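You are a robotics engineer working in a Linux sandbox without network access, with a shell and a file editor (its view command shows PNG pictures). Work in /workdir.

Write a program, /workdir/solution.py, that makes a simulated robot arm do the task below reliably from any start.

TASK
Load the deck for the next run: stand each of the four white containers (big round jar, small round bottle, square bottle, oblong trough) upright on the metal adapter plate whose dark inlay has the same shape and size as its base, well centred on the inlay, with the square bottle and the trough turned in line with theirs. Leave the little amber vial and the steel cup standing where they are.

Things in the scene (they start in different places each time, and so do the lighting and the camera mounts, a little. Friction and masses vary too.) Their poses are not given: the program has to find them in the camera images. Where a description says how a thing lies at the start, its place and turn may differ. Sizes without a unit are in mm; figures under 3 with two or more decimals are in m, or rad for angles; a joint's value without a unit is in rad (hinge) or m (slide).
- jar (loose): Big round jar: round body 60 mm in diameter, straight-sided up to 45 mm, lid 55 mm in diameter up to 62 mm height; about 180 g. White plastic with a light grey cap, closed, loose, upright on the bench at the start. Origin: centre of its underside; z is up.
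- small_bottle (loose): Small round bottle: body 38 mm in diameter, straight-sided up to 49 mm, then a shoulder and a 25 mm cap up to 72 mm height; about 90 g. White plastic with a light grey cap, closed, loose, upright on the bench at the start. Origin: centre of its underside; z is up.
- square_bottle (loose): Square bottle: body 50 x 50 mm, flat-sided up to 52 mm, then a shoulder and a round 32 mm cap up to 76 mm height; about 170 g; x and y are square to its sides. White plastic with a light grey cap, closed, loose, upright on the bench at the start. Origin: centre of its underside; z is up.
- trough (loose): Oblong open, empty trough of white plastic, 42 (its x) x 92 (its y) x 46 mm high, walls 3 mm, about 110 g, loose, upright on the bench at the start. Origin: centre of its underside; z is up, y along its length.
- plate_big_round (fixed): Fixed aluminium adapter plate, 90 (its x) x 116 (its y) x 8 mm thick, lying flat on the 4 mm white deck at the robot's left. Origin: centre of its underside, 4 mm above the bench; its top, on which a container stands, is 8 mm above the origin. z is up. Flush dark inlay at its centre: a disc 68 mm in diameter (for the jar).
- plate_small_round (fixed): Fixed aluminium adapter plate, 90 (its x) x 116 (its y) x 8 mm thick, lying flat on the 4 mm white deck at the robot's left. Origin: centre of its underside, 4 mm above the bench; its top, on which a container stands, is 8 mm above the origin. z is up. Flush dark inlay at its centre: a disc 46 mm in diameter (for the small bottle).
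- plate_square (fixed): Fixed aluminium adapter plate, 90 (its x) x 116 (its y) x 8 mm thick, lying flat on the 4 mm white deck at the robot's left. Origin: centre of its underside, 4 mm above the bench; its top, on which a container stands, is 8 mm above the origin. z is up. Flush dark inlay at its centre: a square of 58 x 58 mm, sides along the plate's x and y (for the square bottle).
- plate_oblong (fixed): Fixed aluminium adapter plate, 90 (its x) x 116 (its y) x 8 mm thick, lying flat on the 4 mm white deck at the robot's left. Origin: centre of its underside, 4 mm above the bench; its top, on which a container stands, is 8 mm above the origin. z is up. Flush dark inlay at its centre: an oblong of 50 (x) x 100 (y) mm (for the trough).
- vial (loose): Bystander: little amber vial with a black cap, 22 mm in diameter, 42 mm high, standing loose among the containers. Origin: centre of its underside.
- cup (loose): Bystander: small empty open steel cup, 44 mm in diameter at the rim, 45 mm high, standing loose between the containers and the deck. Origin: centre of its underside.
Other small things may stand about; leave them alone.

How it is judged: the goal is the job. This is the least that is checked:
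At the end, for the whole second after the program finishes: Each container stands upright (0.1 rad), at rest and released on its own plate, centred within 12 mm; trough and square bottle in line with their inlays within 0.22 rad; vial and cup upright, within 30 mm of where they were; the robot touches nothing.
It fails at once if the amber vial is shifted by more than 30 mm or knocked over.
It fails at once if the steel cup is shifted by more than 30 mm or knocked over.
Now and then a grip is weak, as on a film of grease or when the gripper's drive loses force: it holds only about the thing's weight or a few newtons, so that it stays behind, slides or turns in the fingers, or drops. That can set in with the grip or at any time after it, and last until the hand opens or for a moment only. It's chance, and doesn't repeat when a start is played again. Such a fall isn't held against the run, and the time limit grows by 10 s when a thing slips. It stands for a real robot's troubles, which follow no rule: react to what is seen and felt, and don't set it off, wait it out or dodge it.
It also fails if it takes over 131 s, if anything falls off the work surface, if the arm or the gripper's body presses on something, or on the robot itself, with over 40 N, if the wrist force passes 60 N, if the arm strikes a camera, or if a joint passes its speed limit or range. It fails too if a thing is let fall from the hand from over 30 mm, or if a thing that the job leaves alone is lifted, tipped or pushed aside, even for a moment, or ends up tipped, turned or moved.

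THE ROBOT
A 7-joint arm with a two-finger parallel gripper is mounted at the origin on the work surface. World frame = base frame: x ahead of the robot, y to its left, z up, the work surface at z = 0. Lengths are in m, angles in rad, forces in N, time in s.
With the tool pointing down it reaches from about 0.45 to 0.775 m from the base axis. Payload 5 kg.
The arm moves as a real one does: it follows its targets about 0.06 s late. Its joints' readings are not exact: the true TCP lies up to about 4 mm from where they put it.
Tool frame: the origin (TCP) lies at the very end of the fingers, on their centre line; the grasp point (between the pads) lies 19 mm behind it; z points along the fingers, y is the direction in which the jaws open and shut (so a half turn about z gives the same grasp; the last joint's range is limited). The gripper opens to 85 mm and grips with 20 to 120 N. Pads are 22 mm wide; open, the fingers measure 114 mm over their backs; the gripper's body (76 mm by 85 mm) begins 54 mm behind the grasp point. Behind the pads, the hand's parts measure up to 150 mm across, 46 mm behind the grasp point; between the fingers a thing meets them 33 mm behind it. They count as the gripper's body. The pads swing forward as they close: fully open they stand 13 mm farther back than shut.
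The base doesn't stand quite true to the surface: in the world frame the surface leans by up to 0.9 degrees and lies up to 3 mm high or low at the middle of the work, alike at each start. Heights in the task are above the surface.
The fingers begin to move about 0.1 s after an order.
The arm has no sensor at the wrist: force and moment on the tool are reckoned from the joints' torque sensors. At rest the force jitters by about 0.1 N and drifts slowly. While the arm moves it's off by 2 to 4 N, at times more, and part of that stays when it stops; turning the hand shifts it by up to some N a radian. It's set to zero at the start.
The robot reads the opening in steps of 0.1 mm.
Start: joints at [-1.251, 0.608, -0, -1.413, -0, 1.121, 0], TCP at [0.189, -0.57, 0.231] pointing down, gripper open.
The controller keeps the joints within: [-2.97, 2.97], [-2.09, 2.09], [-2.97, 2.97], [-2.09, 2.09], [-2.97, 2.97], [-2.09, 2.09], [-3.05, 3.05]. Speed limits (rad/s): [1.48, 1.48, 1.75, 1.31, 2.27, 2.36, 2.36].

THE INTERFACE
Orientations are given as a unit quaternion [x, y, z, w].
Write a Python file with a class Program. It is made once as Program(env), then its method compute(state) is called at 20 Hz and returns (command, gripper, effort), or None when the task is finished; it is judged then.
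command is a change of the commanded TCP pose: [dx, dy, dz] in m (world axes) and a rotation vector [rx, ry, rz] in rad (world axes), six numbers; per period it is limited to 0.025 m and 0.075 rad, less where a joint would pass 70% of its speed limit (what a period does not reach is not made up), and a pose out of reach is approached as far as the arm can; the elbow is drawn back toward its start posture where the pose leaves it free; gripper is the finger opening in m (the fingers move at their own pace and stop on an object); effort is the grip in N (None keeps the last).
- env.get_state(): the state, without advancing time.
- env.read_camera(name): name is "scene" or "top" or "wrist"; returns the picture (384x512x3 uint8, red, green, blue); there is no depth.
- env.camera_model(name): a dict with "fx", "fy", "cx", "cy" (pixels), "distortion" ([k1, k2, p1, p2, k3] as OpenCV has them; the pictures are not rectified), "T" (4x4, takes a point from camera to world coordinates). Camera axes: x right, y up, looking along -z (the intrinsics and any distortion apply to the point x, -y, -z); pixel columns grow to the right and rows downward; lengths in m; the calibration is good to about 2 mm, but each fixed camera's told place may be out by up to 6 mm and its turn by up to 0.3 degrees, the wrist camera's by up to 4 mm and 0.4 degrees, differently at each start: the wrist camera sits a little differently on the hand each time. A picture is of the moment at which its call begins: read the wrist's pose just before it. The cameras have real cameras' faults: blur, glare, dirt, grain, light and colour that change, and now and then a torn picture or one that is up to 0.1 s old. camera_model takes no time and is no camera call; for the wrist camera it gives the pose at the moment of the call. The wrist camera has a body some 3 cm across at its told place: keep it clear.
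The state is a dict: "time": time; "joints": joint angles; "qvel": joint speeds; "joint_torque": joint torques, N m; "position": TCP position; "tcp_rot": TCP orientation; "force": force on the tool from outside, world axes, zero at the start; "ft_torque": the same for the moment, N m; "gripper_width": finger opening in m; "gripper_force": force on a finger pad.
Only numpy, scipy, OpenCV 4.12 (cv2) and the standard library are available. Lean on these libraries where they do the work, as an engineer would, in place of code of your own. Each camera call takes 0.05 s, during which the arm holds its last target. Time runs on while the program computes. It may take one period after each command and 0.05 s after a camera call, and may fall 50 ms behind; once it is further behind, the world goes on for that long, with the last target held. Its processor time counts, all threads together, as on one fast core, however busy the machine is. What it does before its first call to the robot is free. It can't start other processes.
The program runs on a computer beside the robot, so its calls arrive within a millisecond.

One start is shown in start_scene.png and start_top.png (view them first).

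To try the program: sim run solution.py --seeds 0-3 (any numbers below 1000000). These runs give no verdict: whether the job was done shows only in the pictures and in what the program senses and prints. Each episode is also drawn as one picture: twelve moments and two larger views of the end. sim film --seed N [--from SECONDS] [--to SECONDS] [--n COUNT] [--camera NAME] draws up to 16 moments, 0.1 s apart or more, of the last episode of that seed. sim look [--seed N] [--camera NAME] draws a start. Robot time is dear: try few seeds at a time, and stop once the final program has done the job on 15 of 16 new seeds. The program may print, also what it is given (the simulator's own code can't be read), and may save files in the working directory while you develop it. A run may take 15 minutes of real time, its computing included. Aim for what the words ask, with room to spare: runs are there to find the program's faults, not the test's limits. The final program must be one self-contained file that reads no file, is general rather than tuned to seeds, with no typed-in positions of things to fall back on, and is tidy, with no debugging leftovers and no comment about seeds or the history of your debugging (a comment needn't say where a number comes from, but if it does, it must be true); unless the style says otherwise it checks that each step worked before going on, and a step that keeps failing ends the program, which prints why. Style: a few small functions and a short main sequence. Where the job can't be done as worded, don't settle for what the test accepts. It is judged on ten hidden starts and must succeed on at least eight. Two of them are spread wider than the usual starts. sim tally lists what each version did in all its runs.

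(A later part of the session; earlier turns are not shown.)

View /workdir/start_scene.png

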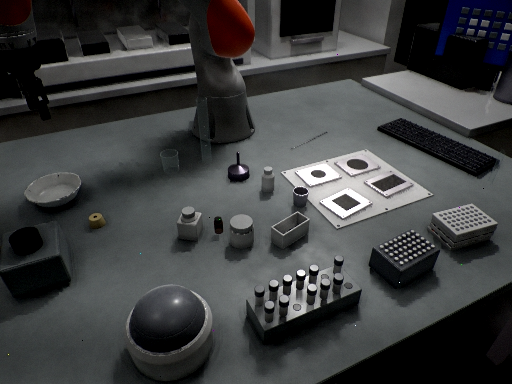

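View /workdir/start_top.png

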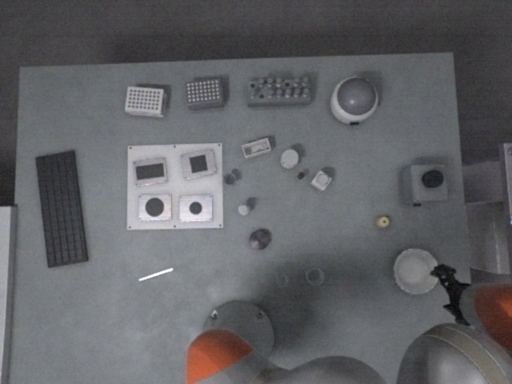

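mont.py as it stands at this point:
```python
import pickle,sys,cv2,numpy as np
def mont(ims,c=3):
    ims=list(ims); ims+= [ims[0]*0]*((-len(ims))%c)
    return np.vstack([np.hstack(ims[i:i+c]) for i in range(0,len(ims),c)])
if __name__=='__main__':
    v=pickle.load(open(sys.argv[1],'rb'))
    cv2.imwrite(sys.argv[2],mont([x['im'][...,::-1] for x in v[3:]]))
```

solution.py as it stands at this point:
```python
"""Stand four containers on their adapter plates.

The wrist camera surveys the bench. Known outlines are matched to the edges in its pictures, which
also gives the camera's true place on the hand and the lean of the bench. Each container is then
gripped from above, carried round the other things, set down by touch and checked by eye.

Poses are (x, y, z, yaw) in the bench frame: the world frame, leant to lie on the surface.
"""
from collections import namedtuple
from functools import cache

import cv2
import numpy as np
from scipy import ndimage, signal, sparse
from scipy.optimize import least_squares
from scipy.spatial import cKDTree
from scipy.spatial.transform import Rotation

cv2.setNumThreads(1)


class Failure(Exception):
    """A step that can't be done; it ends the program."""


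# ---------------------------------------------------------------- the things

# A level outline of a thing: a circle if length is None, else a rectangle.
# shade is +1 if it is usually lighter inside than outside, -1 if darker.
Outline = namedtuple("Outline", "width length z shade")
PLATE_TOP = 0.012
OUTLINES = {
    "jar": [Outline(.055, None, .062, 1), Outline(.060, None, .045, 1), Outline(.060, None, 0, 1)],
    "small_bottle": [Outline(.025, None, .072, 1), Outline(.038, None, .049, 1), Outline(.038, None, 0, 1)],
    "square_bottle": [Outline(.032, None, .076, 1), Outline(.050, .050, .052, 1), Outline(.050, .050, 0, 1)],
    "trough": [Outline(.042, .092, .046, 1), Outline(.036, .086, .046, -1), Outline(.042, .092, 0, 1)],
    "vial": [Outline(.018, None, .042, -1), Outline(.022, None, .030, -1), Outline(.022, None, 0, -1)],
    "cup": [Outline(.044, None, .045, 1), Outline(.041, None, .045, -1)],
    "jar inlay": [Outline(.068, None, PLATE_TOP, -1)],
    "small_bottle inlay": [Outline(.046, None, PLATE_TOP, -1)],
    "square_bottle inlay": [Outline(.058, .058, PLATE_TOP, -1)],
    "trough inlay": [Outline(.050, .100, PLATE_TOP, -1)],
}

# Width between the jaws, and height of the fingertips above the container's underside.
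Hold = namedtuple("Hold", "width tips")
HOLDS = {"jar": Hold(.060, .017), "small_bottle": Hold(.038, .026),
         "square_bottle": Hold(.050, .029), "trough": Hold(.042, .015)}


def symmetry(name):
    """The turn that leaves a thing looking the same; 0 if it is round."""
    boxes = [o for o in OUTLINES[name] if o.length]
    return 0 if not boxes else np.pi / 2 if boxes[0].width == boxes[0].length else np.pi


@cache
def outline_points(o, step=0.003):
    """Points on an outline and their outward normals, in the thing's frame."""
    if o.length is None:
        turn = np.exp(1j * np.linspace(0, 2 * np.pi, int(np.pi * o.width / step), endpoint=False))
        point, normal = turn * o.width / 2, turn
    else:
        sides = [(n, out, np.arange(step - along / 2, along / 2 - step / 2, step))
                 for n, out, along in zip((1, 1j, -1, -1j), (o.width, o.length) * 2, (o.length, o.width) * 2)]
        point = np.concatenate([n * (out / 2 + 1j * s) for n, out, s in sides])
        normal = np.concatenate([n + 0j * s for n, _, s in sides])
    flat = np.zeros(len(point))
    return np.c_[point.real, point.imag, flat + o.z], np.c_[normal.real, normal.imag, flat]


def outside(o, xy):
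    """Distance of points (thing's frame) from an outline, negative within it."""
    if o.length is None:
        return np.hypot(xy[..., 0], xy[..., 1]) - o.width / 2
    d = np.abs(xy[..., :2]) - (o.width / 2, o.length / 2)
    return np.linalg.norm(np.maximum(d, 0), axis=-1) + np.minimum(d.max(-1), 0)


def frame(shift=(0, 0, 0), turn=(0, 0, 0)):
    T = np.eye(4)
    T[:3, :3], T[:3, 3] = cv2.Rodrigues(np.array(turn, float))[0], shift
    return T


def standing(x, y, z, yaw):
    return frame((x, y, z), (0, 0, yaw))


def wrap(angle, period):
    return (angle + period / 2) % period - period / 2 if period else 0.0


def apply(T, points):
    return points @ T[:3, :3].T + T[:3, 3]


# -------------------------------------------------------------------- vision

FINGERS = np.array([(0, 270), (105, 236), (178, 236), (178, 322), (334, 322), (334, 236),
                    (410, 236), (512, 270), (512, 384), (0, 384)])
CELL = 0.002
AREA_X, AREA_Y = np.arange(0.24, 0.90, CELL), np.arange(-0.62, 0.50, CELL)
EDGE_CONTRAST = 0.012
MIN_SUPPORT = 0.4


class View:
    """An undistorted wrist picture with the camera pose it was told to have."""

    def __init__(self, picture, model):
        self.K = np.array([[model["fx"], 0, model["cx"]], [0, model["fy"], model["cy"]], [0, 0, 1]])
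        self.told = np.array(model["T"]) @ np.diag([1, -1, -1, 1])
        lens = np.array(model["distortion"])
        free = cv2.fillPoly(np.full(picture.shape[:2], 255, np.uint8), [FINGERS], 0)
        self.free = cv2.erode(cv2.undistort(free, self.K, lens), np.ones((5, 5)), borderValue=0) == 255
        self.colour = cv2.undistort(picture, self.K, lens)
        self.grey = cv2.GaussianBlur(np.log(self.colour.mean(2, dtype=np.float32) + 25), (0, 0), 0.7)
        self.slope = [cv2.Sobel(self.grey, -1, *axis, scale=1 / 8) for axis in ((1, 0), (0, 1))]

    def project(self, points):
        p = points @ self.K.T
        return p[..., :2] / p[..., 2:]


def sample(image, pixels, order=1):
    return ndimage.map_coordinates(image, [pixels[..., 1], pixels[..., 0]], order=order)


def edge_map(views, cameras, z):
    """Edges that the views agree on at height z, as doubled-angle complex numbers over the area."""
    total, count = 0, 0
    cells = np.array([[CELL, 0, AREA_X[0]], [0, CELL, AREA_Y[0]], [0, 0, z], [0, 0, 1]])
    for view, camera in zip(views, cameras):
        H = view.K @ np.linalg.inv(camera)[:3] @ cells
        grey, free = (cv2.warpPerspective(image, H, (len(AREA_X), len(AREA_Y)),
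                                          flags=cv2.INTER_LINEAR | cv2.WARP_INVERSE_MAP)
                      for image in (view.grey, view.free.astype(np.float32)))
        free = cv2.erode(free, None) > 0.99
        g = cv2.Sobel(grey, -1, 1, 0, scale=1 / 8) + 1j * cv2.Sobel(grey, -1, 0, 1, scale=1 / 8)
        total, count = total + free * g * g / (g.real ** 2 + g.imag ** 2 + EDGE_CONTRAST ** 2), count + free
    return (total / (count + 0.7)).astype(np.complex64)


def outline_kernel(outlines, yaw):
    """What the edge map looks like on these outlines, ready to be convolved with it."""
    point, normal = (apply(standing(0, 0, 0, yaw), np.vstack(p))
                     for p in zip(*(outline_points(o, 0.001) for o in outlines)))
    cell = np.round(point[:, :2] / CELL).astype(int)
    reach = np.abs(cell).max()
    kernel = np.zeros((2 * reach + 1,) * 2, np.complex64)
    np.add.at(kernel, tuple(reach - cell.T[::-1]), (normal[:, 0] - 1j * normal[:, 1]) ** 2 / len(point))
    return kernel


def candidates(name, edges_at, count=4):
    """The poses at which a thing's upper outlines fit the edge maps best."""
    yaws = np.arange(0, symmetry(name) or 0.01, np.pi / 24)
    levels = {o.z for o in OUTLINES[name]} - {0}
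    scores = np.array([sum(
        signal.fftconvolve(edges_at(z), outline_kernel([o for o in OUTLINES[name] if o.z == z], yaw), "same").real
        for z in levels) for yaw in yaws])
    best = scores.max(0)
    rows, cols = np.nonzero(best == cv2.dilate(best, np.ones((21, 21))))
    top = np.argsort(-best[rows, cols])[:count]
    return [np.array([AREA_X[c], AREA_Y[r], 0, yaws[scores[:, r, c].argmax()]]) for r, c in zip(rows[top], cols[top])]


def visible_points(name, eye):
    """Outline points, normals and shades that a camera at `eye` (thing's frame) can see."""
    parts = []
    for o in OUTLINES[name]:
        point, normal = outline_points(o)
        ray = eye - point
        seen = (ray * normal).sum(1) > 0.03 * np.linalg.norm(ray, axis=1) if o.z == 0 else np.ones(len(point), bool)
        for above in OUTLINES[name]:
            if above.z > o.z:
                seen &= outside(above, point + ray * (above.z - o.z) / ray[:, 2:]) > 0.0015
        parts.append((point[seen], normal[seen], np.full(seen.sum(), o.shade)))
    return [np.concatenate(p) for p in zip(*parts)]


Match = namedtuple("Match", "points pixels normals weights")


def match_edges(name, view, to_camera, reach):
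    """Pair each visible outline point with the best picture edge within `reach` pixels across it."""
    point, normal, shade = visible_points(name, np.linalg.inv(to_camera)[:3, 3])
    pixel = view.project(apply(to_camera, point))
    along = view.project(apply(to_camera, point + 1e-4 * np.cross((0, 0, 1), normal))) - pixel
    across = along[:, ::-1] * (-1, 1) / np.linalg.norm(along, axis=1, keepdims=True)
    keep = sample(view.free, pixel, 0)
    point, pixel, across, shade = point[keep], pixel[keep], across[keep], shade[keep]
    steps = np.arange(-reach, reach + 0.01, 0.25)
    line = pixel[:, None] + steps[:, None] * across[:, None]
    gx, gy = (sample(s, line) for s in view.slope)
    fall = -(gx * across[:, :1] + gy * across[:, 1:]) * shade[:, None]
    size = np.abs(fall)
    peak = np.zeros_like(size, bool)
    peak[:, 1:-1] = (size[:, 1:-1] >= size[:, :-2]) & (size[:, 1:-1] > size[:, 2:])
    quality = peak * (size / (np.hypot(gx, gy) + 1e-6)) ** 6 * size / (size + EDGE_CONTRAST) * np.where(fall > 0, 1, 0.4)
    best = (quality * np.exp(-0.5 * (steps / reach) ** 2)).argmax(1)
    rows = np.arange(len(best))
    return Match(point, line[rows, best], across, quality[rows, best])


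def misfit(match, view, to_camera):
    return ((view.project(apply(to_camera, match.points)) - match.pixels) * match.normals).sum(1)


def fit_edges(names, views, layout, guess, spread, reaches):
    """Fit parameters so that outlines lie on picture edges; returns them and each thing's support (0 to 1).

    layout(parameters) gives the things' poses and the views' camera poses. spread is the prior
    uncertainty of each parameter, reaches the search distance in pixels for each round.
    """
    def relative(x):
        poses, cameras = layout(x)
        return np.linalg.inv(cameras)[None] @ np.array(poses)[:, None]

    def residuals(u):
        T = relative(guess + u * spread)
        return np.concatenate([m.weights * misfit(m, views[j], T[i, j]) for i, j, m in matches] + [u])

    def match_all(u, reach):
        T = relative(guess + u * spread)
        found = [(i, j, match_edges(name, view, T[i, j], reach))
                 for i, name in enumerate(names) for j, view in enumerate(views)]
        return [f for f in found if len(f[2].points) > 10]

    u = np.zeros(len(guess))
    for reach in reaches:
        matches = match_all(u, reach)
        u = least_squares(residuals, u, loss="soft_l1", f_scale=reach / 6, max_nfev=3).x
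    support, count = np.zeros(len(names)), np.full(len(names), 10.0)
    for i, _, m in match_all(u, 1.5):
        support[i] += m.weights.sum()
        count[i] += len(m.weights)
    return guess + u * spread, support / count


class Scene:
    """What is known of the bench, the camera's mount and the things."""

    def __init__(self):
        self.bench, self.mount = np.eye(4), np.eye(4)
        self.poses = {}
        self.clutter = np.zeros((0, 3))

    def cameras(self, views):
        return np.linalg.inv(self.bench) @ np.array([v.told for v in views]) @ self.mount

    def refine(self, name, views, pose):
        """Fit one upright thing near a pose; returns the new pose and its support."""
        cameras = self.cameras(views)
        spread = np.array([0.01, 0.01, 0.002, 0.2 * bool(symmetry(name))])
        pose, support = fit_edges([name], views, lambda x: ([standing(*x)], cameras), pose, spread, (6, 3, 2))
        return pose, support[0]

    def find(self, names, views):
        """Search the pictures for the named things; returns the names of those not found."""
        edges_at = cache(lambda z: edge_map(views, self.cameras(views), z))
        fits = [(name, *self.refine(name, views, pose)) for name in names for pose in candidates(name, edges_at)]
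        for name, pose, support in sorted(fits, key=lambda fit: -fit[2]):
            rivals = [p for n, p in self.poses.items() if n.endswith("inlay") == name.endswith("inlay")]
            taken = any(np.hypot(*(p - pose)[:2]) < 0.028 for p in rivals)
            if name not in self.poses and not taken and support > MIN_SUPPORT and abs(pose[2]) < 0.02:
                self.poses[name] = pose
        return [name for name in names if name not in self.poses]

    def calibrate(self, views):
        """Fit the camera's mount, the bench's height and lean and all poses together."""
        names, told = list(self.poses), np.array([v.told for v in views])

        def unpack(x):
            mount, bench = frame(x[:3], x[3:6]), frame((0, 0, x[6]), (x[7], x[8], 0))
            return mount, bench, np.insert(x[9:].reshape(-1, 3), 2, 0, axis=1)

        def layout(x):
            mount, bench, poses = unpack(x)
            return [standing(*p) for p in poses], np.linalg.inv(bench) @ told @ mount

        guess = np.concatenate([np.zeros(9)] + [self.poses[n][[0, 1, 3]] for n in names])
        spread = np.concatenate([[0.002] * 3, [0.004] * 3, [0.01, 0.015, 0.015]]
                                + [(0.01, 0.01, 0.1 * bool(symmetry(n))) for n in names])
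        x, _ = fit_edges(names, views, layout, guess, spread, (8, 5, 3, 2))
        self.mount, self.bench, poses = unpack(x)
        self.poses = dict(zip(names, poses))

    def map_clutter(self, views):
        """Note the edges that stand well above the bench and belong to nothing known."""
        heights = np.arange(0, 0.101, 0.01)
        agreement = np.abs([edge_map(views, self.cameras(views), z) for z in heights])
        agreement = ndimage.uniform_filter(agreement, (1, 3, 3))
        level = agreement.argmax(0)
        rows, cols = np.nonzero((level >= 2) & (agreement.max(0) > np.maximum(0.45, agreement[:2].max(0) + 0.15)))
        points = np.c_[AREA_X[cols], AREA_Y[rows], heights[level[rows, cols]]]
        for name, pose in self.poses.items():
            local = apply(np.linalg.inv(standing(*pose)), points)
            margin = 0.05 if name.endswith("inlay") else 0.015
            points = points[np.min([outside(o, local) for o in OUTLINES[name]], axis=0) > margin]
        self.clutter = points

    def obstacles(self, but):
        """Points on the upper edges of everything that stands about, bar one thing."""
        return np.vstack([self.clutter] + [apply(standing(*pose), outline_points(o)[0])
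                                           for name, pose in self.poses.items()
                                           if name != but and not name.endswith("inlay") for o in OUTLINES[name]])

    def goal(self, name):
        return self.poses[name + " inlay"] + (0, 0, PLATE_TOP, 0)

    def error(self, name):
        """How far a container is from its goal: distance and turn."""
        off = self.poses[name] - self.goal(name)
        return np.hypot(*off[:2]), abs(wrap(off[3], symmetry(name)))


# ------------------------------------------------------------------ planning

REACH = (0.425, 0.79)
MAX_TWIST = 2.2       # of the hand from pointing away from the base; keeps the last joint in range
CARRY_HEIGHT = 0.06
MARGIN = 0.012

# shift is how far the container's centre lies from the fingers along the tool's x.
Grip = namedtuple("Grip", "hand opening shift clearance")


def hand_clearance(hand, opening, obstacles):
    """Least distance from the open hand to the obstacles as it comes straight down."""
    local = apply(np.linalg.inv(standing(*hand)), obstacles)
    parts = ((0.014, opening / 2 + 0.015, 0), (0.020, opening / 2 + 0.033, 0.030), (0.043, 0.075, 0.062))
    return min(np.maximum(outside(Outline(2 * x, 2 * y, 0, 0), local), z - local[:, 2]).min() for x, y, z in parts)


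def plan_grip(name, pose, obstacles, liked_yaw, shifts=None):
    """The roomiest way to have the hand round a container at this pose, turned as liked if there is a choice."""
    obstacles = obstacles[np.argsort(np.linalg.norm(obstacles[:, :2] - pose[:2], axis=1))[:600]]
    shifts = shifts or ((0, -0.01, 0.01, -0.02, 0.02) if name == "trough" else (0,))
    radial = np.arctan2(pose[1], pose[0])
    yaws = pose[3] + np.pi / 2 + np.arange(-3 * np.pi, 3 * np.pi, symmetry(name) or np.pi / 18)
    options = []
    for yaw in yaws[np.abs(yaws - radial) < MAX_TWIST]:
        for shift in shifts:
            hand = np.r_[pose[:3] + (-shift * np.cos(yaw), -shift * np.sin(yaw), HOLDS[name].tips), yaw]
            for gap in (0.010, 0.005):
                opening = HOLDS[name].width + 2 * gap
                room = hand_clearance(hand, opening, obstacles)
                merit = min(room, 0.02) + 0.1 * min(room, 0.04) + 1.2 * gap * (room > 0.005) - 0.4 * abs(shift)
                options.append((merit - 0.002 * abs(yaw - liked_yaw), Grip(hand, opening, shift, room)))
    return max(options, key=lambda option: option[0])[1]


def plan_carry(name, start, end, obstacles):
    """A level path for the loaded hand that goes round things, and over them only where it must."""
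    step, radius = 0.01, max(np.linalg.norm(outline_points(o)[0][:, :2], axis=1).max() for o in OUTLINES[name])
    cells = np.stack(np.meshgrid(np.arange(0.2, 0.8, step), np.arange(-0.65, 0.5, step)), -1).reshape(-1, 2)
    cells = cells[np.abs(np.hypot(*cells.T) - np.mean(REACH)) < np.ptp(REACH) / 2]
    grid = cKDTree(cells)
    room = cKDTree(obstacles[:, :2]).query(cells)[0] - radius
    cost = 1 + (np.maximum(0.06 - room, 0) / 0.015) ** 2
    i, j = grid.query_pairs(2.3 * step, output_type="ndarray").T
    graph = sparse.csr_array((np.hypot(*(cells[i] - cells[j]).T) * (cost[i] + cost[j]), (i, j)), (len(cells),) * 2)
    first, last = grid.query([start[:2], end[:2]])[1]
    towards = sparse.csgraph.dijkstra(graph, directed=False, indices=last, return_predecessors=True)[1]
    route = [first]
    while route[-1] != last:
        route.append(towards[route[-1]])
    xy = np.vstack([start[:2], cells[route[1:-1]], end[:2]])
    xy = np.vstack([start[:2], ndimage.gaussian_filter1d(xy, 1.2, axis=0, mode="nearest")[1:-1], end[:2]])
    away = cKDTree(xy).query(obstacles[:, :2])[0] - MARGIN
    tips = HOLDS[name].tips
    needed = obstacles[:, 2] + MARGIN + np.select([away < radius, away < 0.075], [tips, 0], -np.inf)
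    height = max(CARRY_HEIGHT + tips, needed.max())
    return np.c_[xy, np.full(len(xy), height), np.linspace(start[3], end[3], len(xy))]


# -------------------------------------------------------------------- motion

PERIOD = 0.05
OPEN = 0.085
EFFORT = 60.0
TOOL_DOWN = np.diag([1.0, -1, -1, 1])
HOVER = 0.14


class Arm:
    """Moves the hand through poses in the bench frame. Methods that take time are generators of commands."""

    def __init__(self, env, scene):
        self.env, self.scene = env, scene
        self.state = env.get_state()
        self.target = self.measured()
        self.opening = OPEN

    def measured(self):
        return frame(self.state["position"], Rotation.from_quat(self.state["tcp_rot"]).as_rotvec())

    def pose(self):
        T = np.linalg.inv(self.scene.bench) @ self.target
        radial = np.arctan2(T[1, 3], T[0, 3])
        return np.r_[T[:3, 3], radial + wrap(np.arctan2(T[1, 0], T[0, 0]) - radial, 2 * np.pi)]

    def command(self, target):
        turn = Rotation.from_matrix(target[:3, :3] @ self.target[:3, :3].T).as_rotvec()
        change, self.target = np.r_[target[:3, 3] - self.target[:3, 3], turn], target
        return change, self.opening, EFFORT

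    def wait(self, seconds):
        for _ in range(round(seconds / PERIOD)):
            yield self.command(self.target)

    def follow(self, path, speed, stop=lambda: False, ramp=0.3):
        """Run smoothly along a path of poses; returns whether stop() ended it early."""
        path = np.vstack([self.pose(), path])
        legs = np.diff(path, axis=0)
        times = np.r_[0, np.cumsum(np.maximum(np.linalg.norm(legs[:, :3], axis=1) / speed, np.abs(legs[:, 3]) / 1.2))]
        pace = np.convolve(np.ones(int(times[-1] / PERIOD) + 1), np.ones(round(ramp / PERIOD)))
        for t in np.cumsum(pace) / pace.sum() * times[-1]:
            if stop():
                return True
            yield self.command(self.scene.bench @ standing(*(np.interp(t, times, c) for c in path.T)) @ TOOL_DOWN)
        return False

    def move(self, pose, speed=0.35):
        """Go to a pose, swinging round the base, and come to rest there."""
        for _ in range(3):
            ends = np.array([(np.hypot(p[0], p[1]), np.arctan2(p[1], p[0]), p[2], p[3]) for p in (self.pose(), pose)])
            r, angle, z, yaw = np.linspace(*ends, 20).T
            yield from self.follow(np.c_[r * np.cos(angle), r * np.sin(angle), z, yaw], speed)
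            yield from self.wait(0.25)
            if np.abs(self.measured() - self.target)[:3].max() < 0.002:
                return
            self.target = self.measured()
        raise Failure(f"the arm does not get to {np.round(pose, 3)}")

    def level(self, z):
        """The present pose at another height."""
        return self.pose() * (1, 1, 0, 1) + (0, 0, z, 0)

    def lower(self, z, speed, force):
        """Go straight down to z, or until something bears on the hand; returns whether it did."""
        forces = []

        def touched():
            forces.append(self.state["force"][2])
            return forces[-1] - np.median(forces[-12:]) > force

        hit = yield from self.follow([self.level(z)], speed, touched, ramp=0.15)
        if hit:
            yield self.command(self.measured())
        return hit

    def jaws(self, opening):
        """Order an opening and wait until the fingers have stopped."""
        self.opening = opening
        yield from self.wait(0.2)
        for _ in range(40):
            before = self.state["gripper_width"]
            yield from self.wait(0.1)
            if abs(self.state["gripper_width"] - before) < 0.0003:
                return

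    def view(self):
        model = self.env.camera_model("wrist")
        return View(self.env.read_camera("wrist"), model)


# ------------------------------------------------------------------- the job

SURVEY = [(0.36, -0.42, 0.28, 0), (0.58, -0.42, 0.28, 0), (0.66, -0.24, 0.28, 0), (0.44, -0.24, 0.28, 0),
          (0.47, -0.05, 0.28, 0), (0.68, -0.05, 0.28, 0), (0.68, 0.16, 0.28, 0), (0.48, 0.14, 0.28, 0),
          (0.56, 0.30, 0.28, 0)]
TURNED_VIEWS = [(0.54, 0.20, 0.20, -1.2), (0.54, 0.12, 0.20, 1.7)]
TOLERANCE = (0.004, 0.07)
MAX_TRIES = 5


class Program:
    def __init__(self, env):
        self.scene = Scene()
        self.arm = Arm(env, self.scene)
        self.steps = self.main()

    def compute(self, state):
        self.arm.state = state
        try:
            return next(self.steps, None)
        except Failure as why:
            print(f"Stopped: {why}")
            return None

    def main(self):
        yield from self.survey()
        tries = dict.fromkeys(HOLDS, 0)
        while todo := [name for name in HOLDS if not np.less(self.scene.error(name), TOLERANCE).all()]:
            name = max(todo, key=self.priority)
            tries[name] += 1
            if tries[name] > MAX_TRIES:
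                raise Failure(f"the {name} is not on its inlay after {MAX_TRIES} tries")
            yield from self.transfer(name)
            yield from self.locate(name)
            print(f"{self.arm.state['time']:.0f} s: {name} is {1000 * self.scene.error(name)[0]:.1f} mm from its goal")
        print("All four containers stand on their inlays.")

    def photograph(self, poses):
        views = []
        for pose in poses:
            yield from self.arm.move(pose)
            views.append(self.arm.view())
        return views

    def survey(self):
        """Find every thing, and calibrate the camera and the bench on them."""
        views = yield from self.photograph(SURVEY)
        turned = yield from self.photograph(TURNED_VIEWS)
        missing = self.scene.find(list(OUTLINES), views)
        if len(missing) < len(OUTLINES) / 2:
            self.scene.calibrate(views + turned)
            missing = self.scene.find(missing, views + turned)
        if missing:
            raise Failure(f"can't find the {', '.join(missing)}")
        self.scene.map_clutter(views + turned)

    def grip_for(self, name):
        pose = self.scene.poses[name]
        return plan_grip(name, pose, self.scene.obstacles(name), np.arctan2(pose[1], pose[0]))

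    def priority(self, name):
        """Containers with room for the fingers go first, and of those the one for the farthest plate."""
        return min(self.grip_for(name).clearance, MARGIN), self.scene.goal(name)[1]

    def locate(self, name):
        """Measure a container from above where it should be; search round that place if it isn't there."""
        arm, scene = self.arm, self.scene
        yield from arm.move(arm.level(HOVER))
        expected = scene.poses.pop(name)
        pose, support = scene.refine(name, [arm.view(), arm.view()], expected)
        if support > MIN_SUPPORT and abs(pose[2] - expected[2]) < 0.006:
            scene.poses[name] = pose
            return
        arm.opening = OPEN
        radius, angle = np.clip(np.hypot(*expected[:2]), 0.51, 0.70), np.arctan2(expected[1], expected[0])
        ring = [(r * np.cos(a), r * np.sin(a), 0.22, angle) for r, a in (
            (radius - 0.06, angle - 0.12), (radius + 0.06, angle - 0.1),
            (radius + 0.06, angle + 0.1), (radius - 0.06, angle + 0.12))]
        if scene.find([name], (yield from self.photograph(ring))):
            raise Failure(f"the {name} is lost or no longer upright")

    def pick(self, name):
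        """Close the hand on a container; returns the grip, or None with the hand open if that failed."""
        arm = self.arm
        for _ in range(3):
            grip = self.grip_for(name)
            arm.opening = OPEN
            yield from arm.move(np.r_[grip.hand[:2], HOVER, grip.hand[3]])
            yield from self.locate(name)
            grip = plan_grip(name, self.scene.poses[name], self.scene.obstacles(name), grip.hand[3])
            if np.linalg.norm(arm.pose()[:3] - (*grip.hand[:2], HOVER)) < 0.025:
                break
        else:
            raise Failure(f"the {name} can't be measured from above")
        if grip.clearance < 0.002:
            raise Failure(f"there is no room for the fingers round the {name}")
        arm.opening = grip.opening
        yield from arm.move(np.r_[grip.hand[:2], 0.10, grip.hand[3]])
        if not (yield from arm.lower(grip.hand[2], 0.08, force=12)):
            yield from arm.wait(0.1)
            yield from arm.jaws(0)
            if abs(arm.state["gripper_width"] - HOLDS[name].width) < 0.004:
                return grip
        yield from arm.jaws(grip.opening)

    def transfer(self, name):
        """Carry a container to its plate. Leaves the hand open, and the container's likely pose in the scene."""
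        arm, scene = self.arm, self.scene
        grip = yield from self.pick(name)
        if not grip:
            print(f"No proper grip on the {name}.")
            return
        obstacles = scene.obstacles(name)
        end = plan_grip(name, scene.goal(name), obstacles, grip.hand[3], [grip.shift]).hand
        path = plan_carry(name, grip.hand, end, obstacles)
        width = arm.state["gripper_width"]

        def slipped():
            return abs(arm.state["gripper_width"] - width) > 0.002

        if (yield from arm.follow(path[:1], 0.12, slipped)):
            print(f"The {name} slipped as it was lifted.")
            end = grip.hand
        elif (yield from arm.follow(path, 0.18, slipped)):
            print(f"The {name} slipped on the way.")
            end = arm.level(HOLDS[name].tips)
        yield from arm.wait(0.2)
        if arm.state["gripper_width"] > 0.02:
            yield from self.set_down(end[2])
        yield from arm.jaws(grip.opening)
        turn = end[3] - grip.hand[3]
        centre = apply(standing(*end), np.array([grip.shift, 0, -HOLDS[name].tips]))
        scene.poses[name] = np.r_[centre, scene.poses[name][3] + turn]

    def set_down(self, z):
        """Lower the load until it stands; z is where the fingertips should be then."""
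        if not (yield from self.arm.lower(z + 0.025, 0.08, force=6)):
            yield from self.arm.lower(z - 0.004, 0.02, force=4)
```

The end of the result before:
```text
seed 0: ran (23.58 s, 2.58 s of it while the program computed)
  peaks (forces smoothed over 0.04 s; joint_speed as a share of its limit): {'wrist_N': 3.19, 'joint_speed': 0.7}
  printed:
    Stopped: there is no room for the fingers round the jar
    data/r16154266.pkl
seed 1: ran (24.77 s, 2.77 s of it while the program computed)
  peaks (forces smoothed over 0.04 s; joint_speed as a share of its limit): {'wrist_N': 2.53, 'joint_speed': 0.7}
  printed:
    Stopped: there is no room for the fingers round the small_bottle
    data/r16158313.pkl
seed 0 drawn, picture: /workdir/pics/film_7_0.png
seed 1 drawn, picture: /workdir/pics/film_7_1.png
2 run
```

```bash
cd /workdir; cat > show.py <<'E'
import pickle,sys
from solution import *
from mont import mont
np.set_printoptions(precision=4,suppress=True,linewidth=200)
def load(f):
    r=pickle.load(open(f,'rb')); sc=Scene(); sc.bench,sc.mount,sc.clutter=r['bench'],r['mount'],r['clutter']
    r['V']=[View(v['im'],v['model']) for v in r['views']]; r['log']=np.array(r['log'])
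    sc.poses={k:np.array(v) for k,v in [p for t,p in r['poses'] if len(p)==10][0].items()}
    return r,sc
def draw(view,sc,k=1.5,clutter=True):
    cam=sc.cameras([view])[0]
    im=cv2.resize(view.colour[...,::-1],None,fx=k,fy=k)
    def dots(P,c):
        for p in P:
            if abs(p).max()<2000: cv2.circle(im,tuple(int(a) for a in (p*k+(k-1)/2).round()),0,c,-1)
    for n,P in sc.poses.items():
        T=np.linalg.inv(cam)@standing(*P)
        dots(view.project(apply(T,visible_points(n,np.linalg.inv(T)[:3,3])[0])),(0,0,255))
    if clutter: dots(view.project(apply(np.linalg.inv(cam),sc.clutter)),(0,255,0))
    return im
if __name__=='__main__':
    ims=[]
    for f in sys.argv[1:]:
        r,sc=load(f); print(sc.bench,sc.mount,sc.poses,len(sc.clutter),sep='\n')
        ims+=[draw(r['V'][i],sc) for i in (0,3,6,10)]
    cv2.imwrite('m.png',mont(ims,2))
E
python3 show.py data/r*.pkl
```

View /workdir/m.png

```text
[[ 0.9999  0.0001 -0.0162  0.    ]
 [ 0.0001  0.9999  0.0145  0.    ]
 [ 0.0162 -0.0145  0.9998 -0.0116]
 [ 0.      0.      0.      1.    ]]
[[ 1.     -0.0061 -0.001  -0.0006]
 [ 0.0061  1.     -0.0025 -0.0027]
 [ 0.001   0.0025  1.     -0.0004]
 [ 0.      0.      0.      1.    ]]
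{'square_bottle inlay': array([0.6064, 0.278 , 0.    , 1.3659]), 'small_bottle inlay': array([0.4408, 0.127 , 0.    , 0.    ]), 'trough inlay': array([0.5931, 0.1278, 0.    , 3.0056]), 'jar inlay': array([0.4384, 0.2896, 0.    , 0.    ]), 'trough': array([ 0.3761, -0.3116,  0.    ,  1.6385]), 'square_bottle': array([ 0.559 , -0.3696,  0.    ,  0.9353]), 'cup': array([ 0.5171, -0.0165,  0.    ,  0.    ]), 'jar': array([ 0.5919, -0.0593,  0.    ,  0.    ]), 'vial': array([ 0.5604, -0.1617,  0.    ,  0.    ]), 'small_bottle': array([ 0.4559, -0.222 ,  0.    ,  0.    ])}
13823
[[ 0.9999  0.0001 -0.0147  0.    ]
 [ 0.0001  0.9999  0.0124  0.    ]
 [ 0.0147 -0.0124  0.9998 -0.0113]
 [ 0.      0.      0.      1.    ]]
[[ 1.     -0.005  -0.0055  0.0042]
 [ 0.005   1.     -0.0022 -0.0022]
 [ 0.0055  0.0022  1.     -0.0003]
 [ 0.      0.      0.      1.    ]]
{'jar inlay': array([0.4597, 0.1312, 0.    , 0.    ]), 'trough inlay': array([ 0.6079,  0.2686,  0.    , -0.0249]), 'square_bottle inlay': array([0.4708, 0.3009, 0.    , 0.0089]), 'small_bottle inlay': array([0.594 , 0.1177, 0.    , 0.    ]), 'trough': array([ 0.352 , -0.2615,  0.    ,  2.5435]), 'square_bottle': array([ 0.6972, -0.1344,  0.    ,  1.431 ]), 'jar': array([ 0.4977, -0.413 ,  0.    ,  0.    ]), 'cup': array([0.5056, 0.0155, 0.    , 0.    ]), 'vial': array([ 0.5072, -0.2386,  0.    ,  0.    ]), 'small_bottle': array([ 0.5613, -0.1245,  0.    ,  0.    ])}
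14321
```

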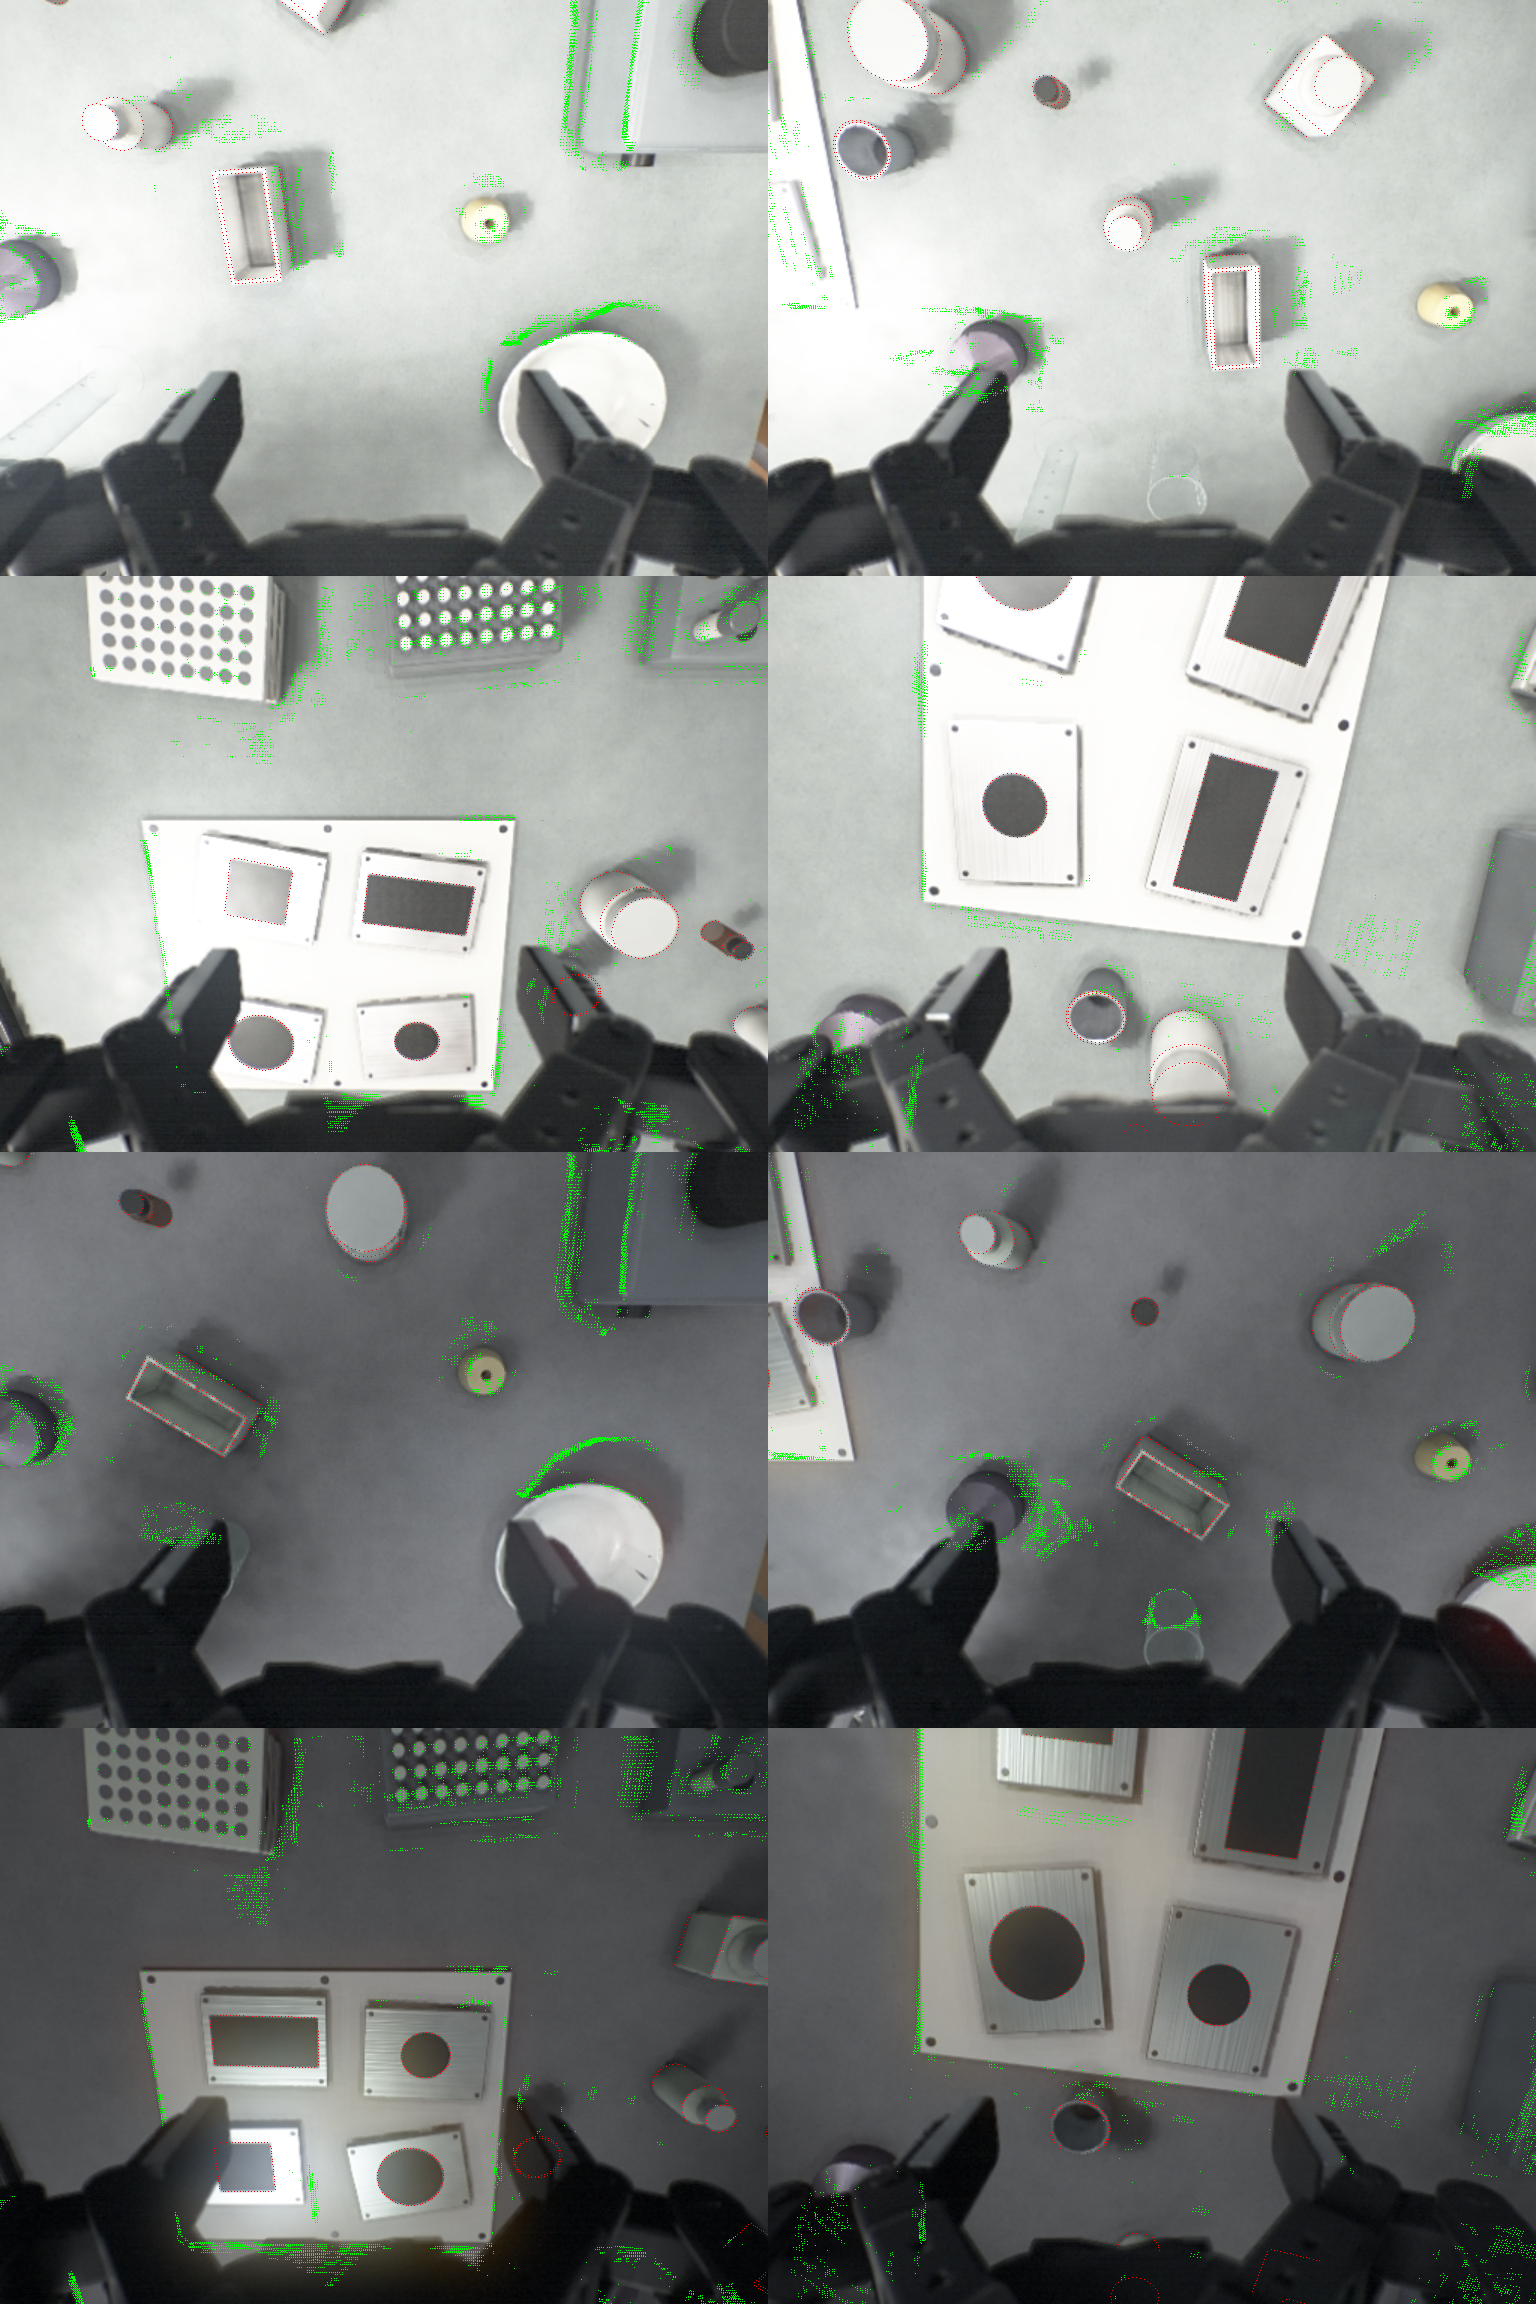

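```bash
cd /workdir; cat > t2.py <<'E'
from show import *
import glob,time
def clutter(sc,views):
    cams=sc.cameras(views)
    for v,c in zip(views,cams):
        m=v.free.astype(np.uint8)
        for n,p in sc.poses.items():
            if n.endswith('inlay'): continue
            P=np.vstack([outline_points(o)[0] for o in OUTLINES[n]]); P=np.vstack([P,P*(1,1,0)])
            hull=cv2.convexHull(v.project(apply(np.linalg.inv(c)@standing(*p),P)).round().astype(np.int32))
            cv2.fillPoly(m,[hull],0); cv2.polylines(m,[hull],True,0,7)
        v.free=m>0
    heights=np.arange(0,0.101,0.01)
    ag=np.abs([edge_map(views,cams,z) for z in heights])
    return ag
ims=[]
import solution
src=open('solution.py').read()
exec(src[src.index('def edge_map'):src.index('def outline_kernel')].replace('0.7','1.5'))
for f in sorted(glob.glob('data/r*.pkl')):
    r,sc=load(f); t=time.time(); ag=clutter(sc,r['V'][:11]); print(time.time()-t)
    ag=ndimage.uniform_filter(ag,(1,3,3)); lv=ag.argmax(0)
    for th in (0.4,0.48,0.55):
        ok=(lv>=2)&(ag.max(0)>np.maximum(th,ag[:2].max(0)+0.2))
        im=cv2.applyColorMap((lv*25).astype(np.uint8),cv2.COLORMAP_JET); im[~ok]=(ag[0][~ok]*150)[:,None]
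        for n,p in sc.poses.items(): cv2.circle(im,(int((p[0]-AREA_X[0])/CELL),int((p[1]-AREA_Y[0])/CELL)),10,(255,255,255))
        ims.append(cv2.resize(im,None,fx=1.4,fy=1.4,interpolation=0))
    L=r['log']; e=np.linalg.norm(L[4:,1:4]-L[:-4,10:13],axis=1)
    print([(L[i,0],np.abs(np.diff(L[:,13:],axis=0))[i].round(3)*20) for i in range(len(L)-1) if (np.abs(np.diff(L[:,13:],axis=0))[i]*20/np.array([1.48,1.48,1.75,1.31,2.27,2.36,2.36])).max()>0.67][::3])
    print([v['t'] for v in r['views']])
cv2.imwrite('m.png',mont(ims,3))
E
python3 t2.py
```

View /workdir/m.png

```text
2.0014772415161133
[(np.float64(1.9), array([0.44, 0.56, 0.  , 0.88, 0.1 , 0.32, 0.38])), (np.float64(2.05), array([0.42, 0.56, 0.  , 0.92, 0.1 , 0.36, 0.34])), (np.float64(2.2), array([0.4 , 0.54, 0.  , 0.92, 0.08, 0.38, 0.28])), (np.float64(4.75), array([0.2 , 0.54, 0.  , 0.92, 0.04, 0.38, 0.14])), (np.float64(4.9), array([0.2 , 0.56, 0.  , 0.92, 0.04, 0.36, 0.16])), (np.float64(5.05), array([0.2 , 0.58, 0.  , 0.92, 0.04, 0.34, 0.18])), (np.float64(7.8), array([0.1 , 0.62, 0.02, 0.9 , 0.06, 0.28, 0.08])), (np.float64(7.95), array([0.1 , 0.6 , 0.  , 0.92, 0.06, 0.32, 0.06])), (np.float64(8.1), array([0.1 , 0.58, 0.02, 0.92, 0.04, 0.34, 0.04])), (np.float64(10.7), array([0.02, 0.52, 0.  , 0.88, 0.02, 0.38, 0.06])), (np.float64(10.85), array([0.02, 0.54, 0.02, 0.92, 0.02, 0.36, 0.06])), (np.float64(11.0), array([0.02, 0.56, 0.02, 0.92, 0.02, 0.34, 0.06])), (np.float64(11.15), array([0.02, 0.58, 0.02, 0.88, 0.02, 0.3 , 0.06]))]
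[1.55, 3.3, 4.45, 6.3, 7.45, 9.25, 10.45, 12.25, 13.35, 14.9, 17.9, 22.1833, 22.1833]
2.0531656742095947
[(np.float64(1.9), array([0.44, 0.56, 0.  , 0.88, 0.1 , 0.32, 0.36])), (np.float64(2.05), array([0.42, 0.56, 0.  , 0.92, 0.1 , 0.36, 0.34])), (np.float64(2.2), array([0.4 , 0.54, 0.  , 0.92, 0.08, 0.38, 0.28])), (np.float64(4.75), array([0.2 , 0.54, 0.  , 0.92, 0.04, 0.38, 0.14])), (np.float64(4.9), array([0.2 , 0.54, 0.  , 0.92, 0.04, 0.36, 0.16])), (np.float64(5.05), array([0.2 , 0.58, 0.  , 0.92, 0.04, 0.34, 0.18])), (np.float64(7.8), array([0.1 , 0.62, 0.02, 0.9 , 0.06, 0.28, 0.08])), (np.float64(7.95), array([0.1 , 0.6 , 0.  , 0.92, 0.06, 0.32, 0.06])), (np.float64(8.1), array([0.1 , 0.58, 0.02, 0.92, 0.04, 0.34, 0.04])), (np.float64(10.7), array([0.02, 0.52, 0.  , 0.88, 0.02, 0.38, 0.06])), (np.float64(10.85), array([0.02, 0.54, 0.02, 0.92, 0.02, 0.36, 0.06])), (np.float64(11.0), array([0.02, 0.56, 0.02, 0.92, 0.02, 0.34, 0.06])), (np.float64(11.15), array([0.02, 0.58, 0.02, 0.88, 0.02, 0.3 , 0.06]))]
[1.55, 3.3, 4.45, 6.3, 7.45, 9.25, 10.45, 12.25, 13.35, 14.9, 17.9, 23.3667, 23.3667]
```

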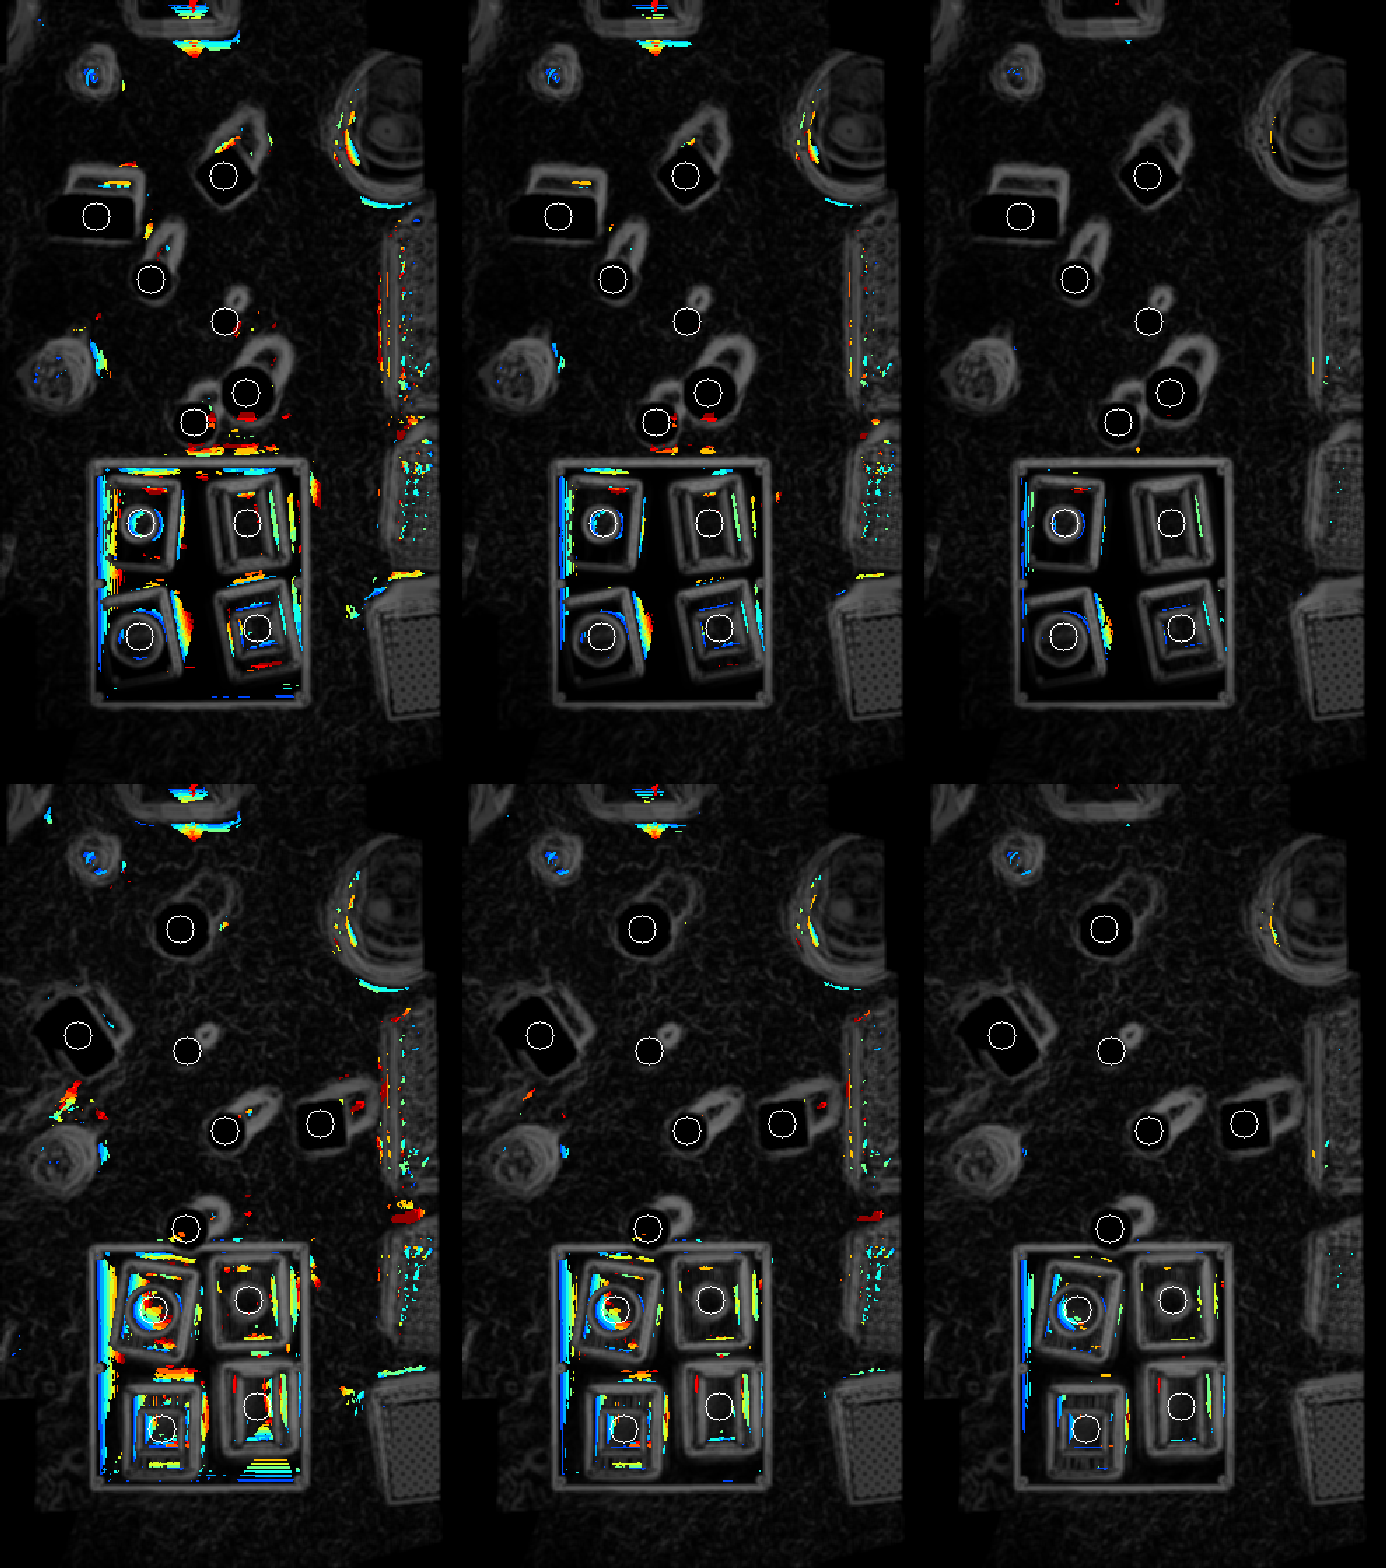

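```bash
cd /workdir; cat > t3.py <<'E'
from show import *
import glob,time
def sharp(sc,views,th,z=0.015):
    tot=cnt=0
    cells = np.array([[CELL, 0, AREA_X[0]], [0, CELL, AREA_Y[0]], [0, 0, z], [0, 0, 1]])
    for v,c in zip(views,sc.cameras(views)):
        m=v.free.astype(np.uint8)
        for n,p in sc.poses.items():
            if n.endswith('inlay'): continue
            P=np.vstack([outline_points(o)[0] for o in OUTLINES[n]]); P=np.vstack([P,P*(1,1,0)])
            hull=cv2.convexHull(v.project(apply(np.linalg.inv(c)@standing(*p),P)).round().astype(np.int32))
            cv2.fillPoly(m,[hull],0); cv2.polylines(m,[hull],True,0,7)
        fine=np.hypot(*v.slope); coarse=np.hypot(*[cv2.GaussianBlur(s,(0,0),2.0) for s in v.slope])
        e=((fine-1.3*coarse>th)&(m>0)).astype(np.uint8); e=cv2.dilate(e,np.ones((7,7)))
        H = v.K @ np.linalg.inv(c)[:3] @ cells
        a,b=[cv2.warpPerspective(i,H,(len(AREA_X),len(AREA_Y)),flags=cv2.WARP_INVERSE_MAP) for i in (e*m,m)]
        tot=tot+a; cnt=cnt+b
    return tot/(cnt+0.5)
ims=[]
for f in sorted(glob.glob('data/r*.pkl'))[-3:]:
    r,sc=load(f)
    for th in (0.008,0.014,0.02):
        a=sharp(sc,r['V'][:11],th); im=cv2.cvtColor((a*200).astype(np.uint8),cv2.COLOR_GRAY2BGR); im[a>0.6]=(0,255,0)
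        for n,p in sc.poses.items(): cv2.circle(im,(int((p[0]-AREA_X[0])/CELL),int((p[1]-AREA_Y[0])/CELL)),10,(0,0,255))
        ims.append(im)
cv2.imwrite('m.png',mont(ims,3))
E
python3 t3.py
```

View /workdir/m.png

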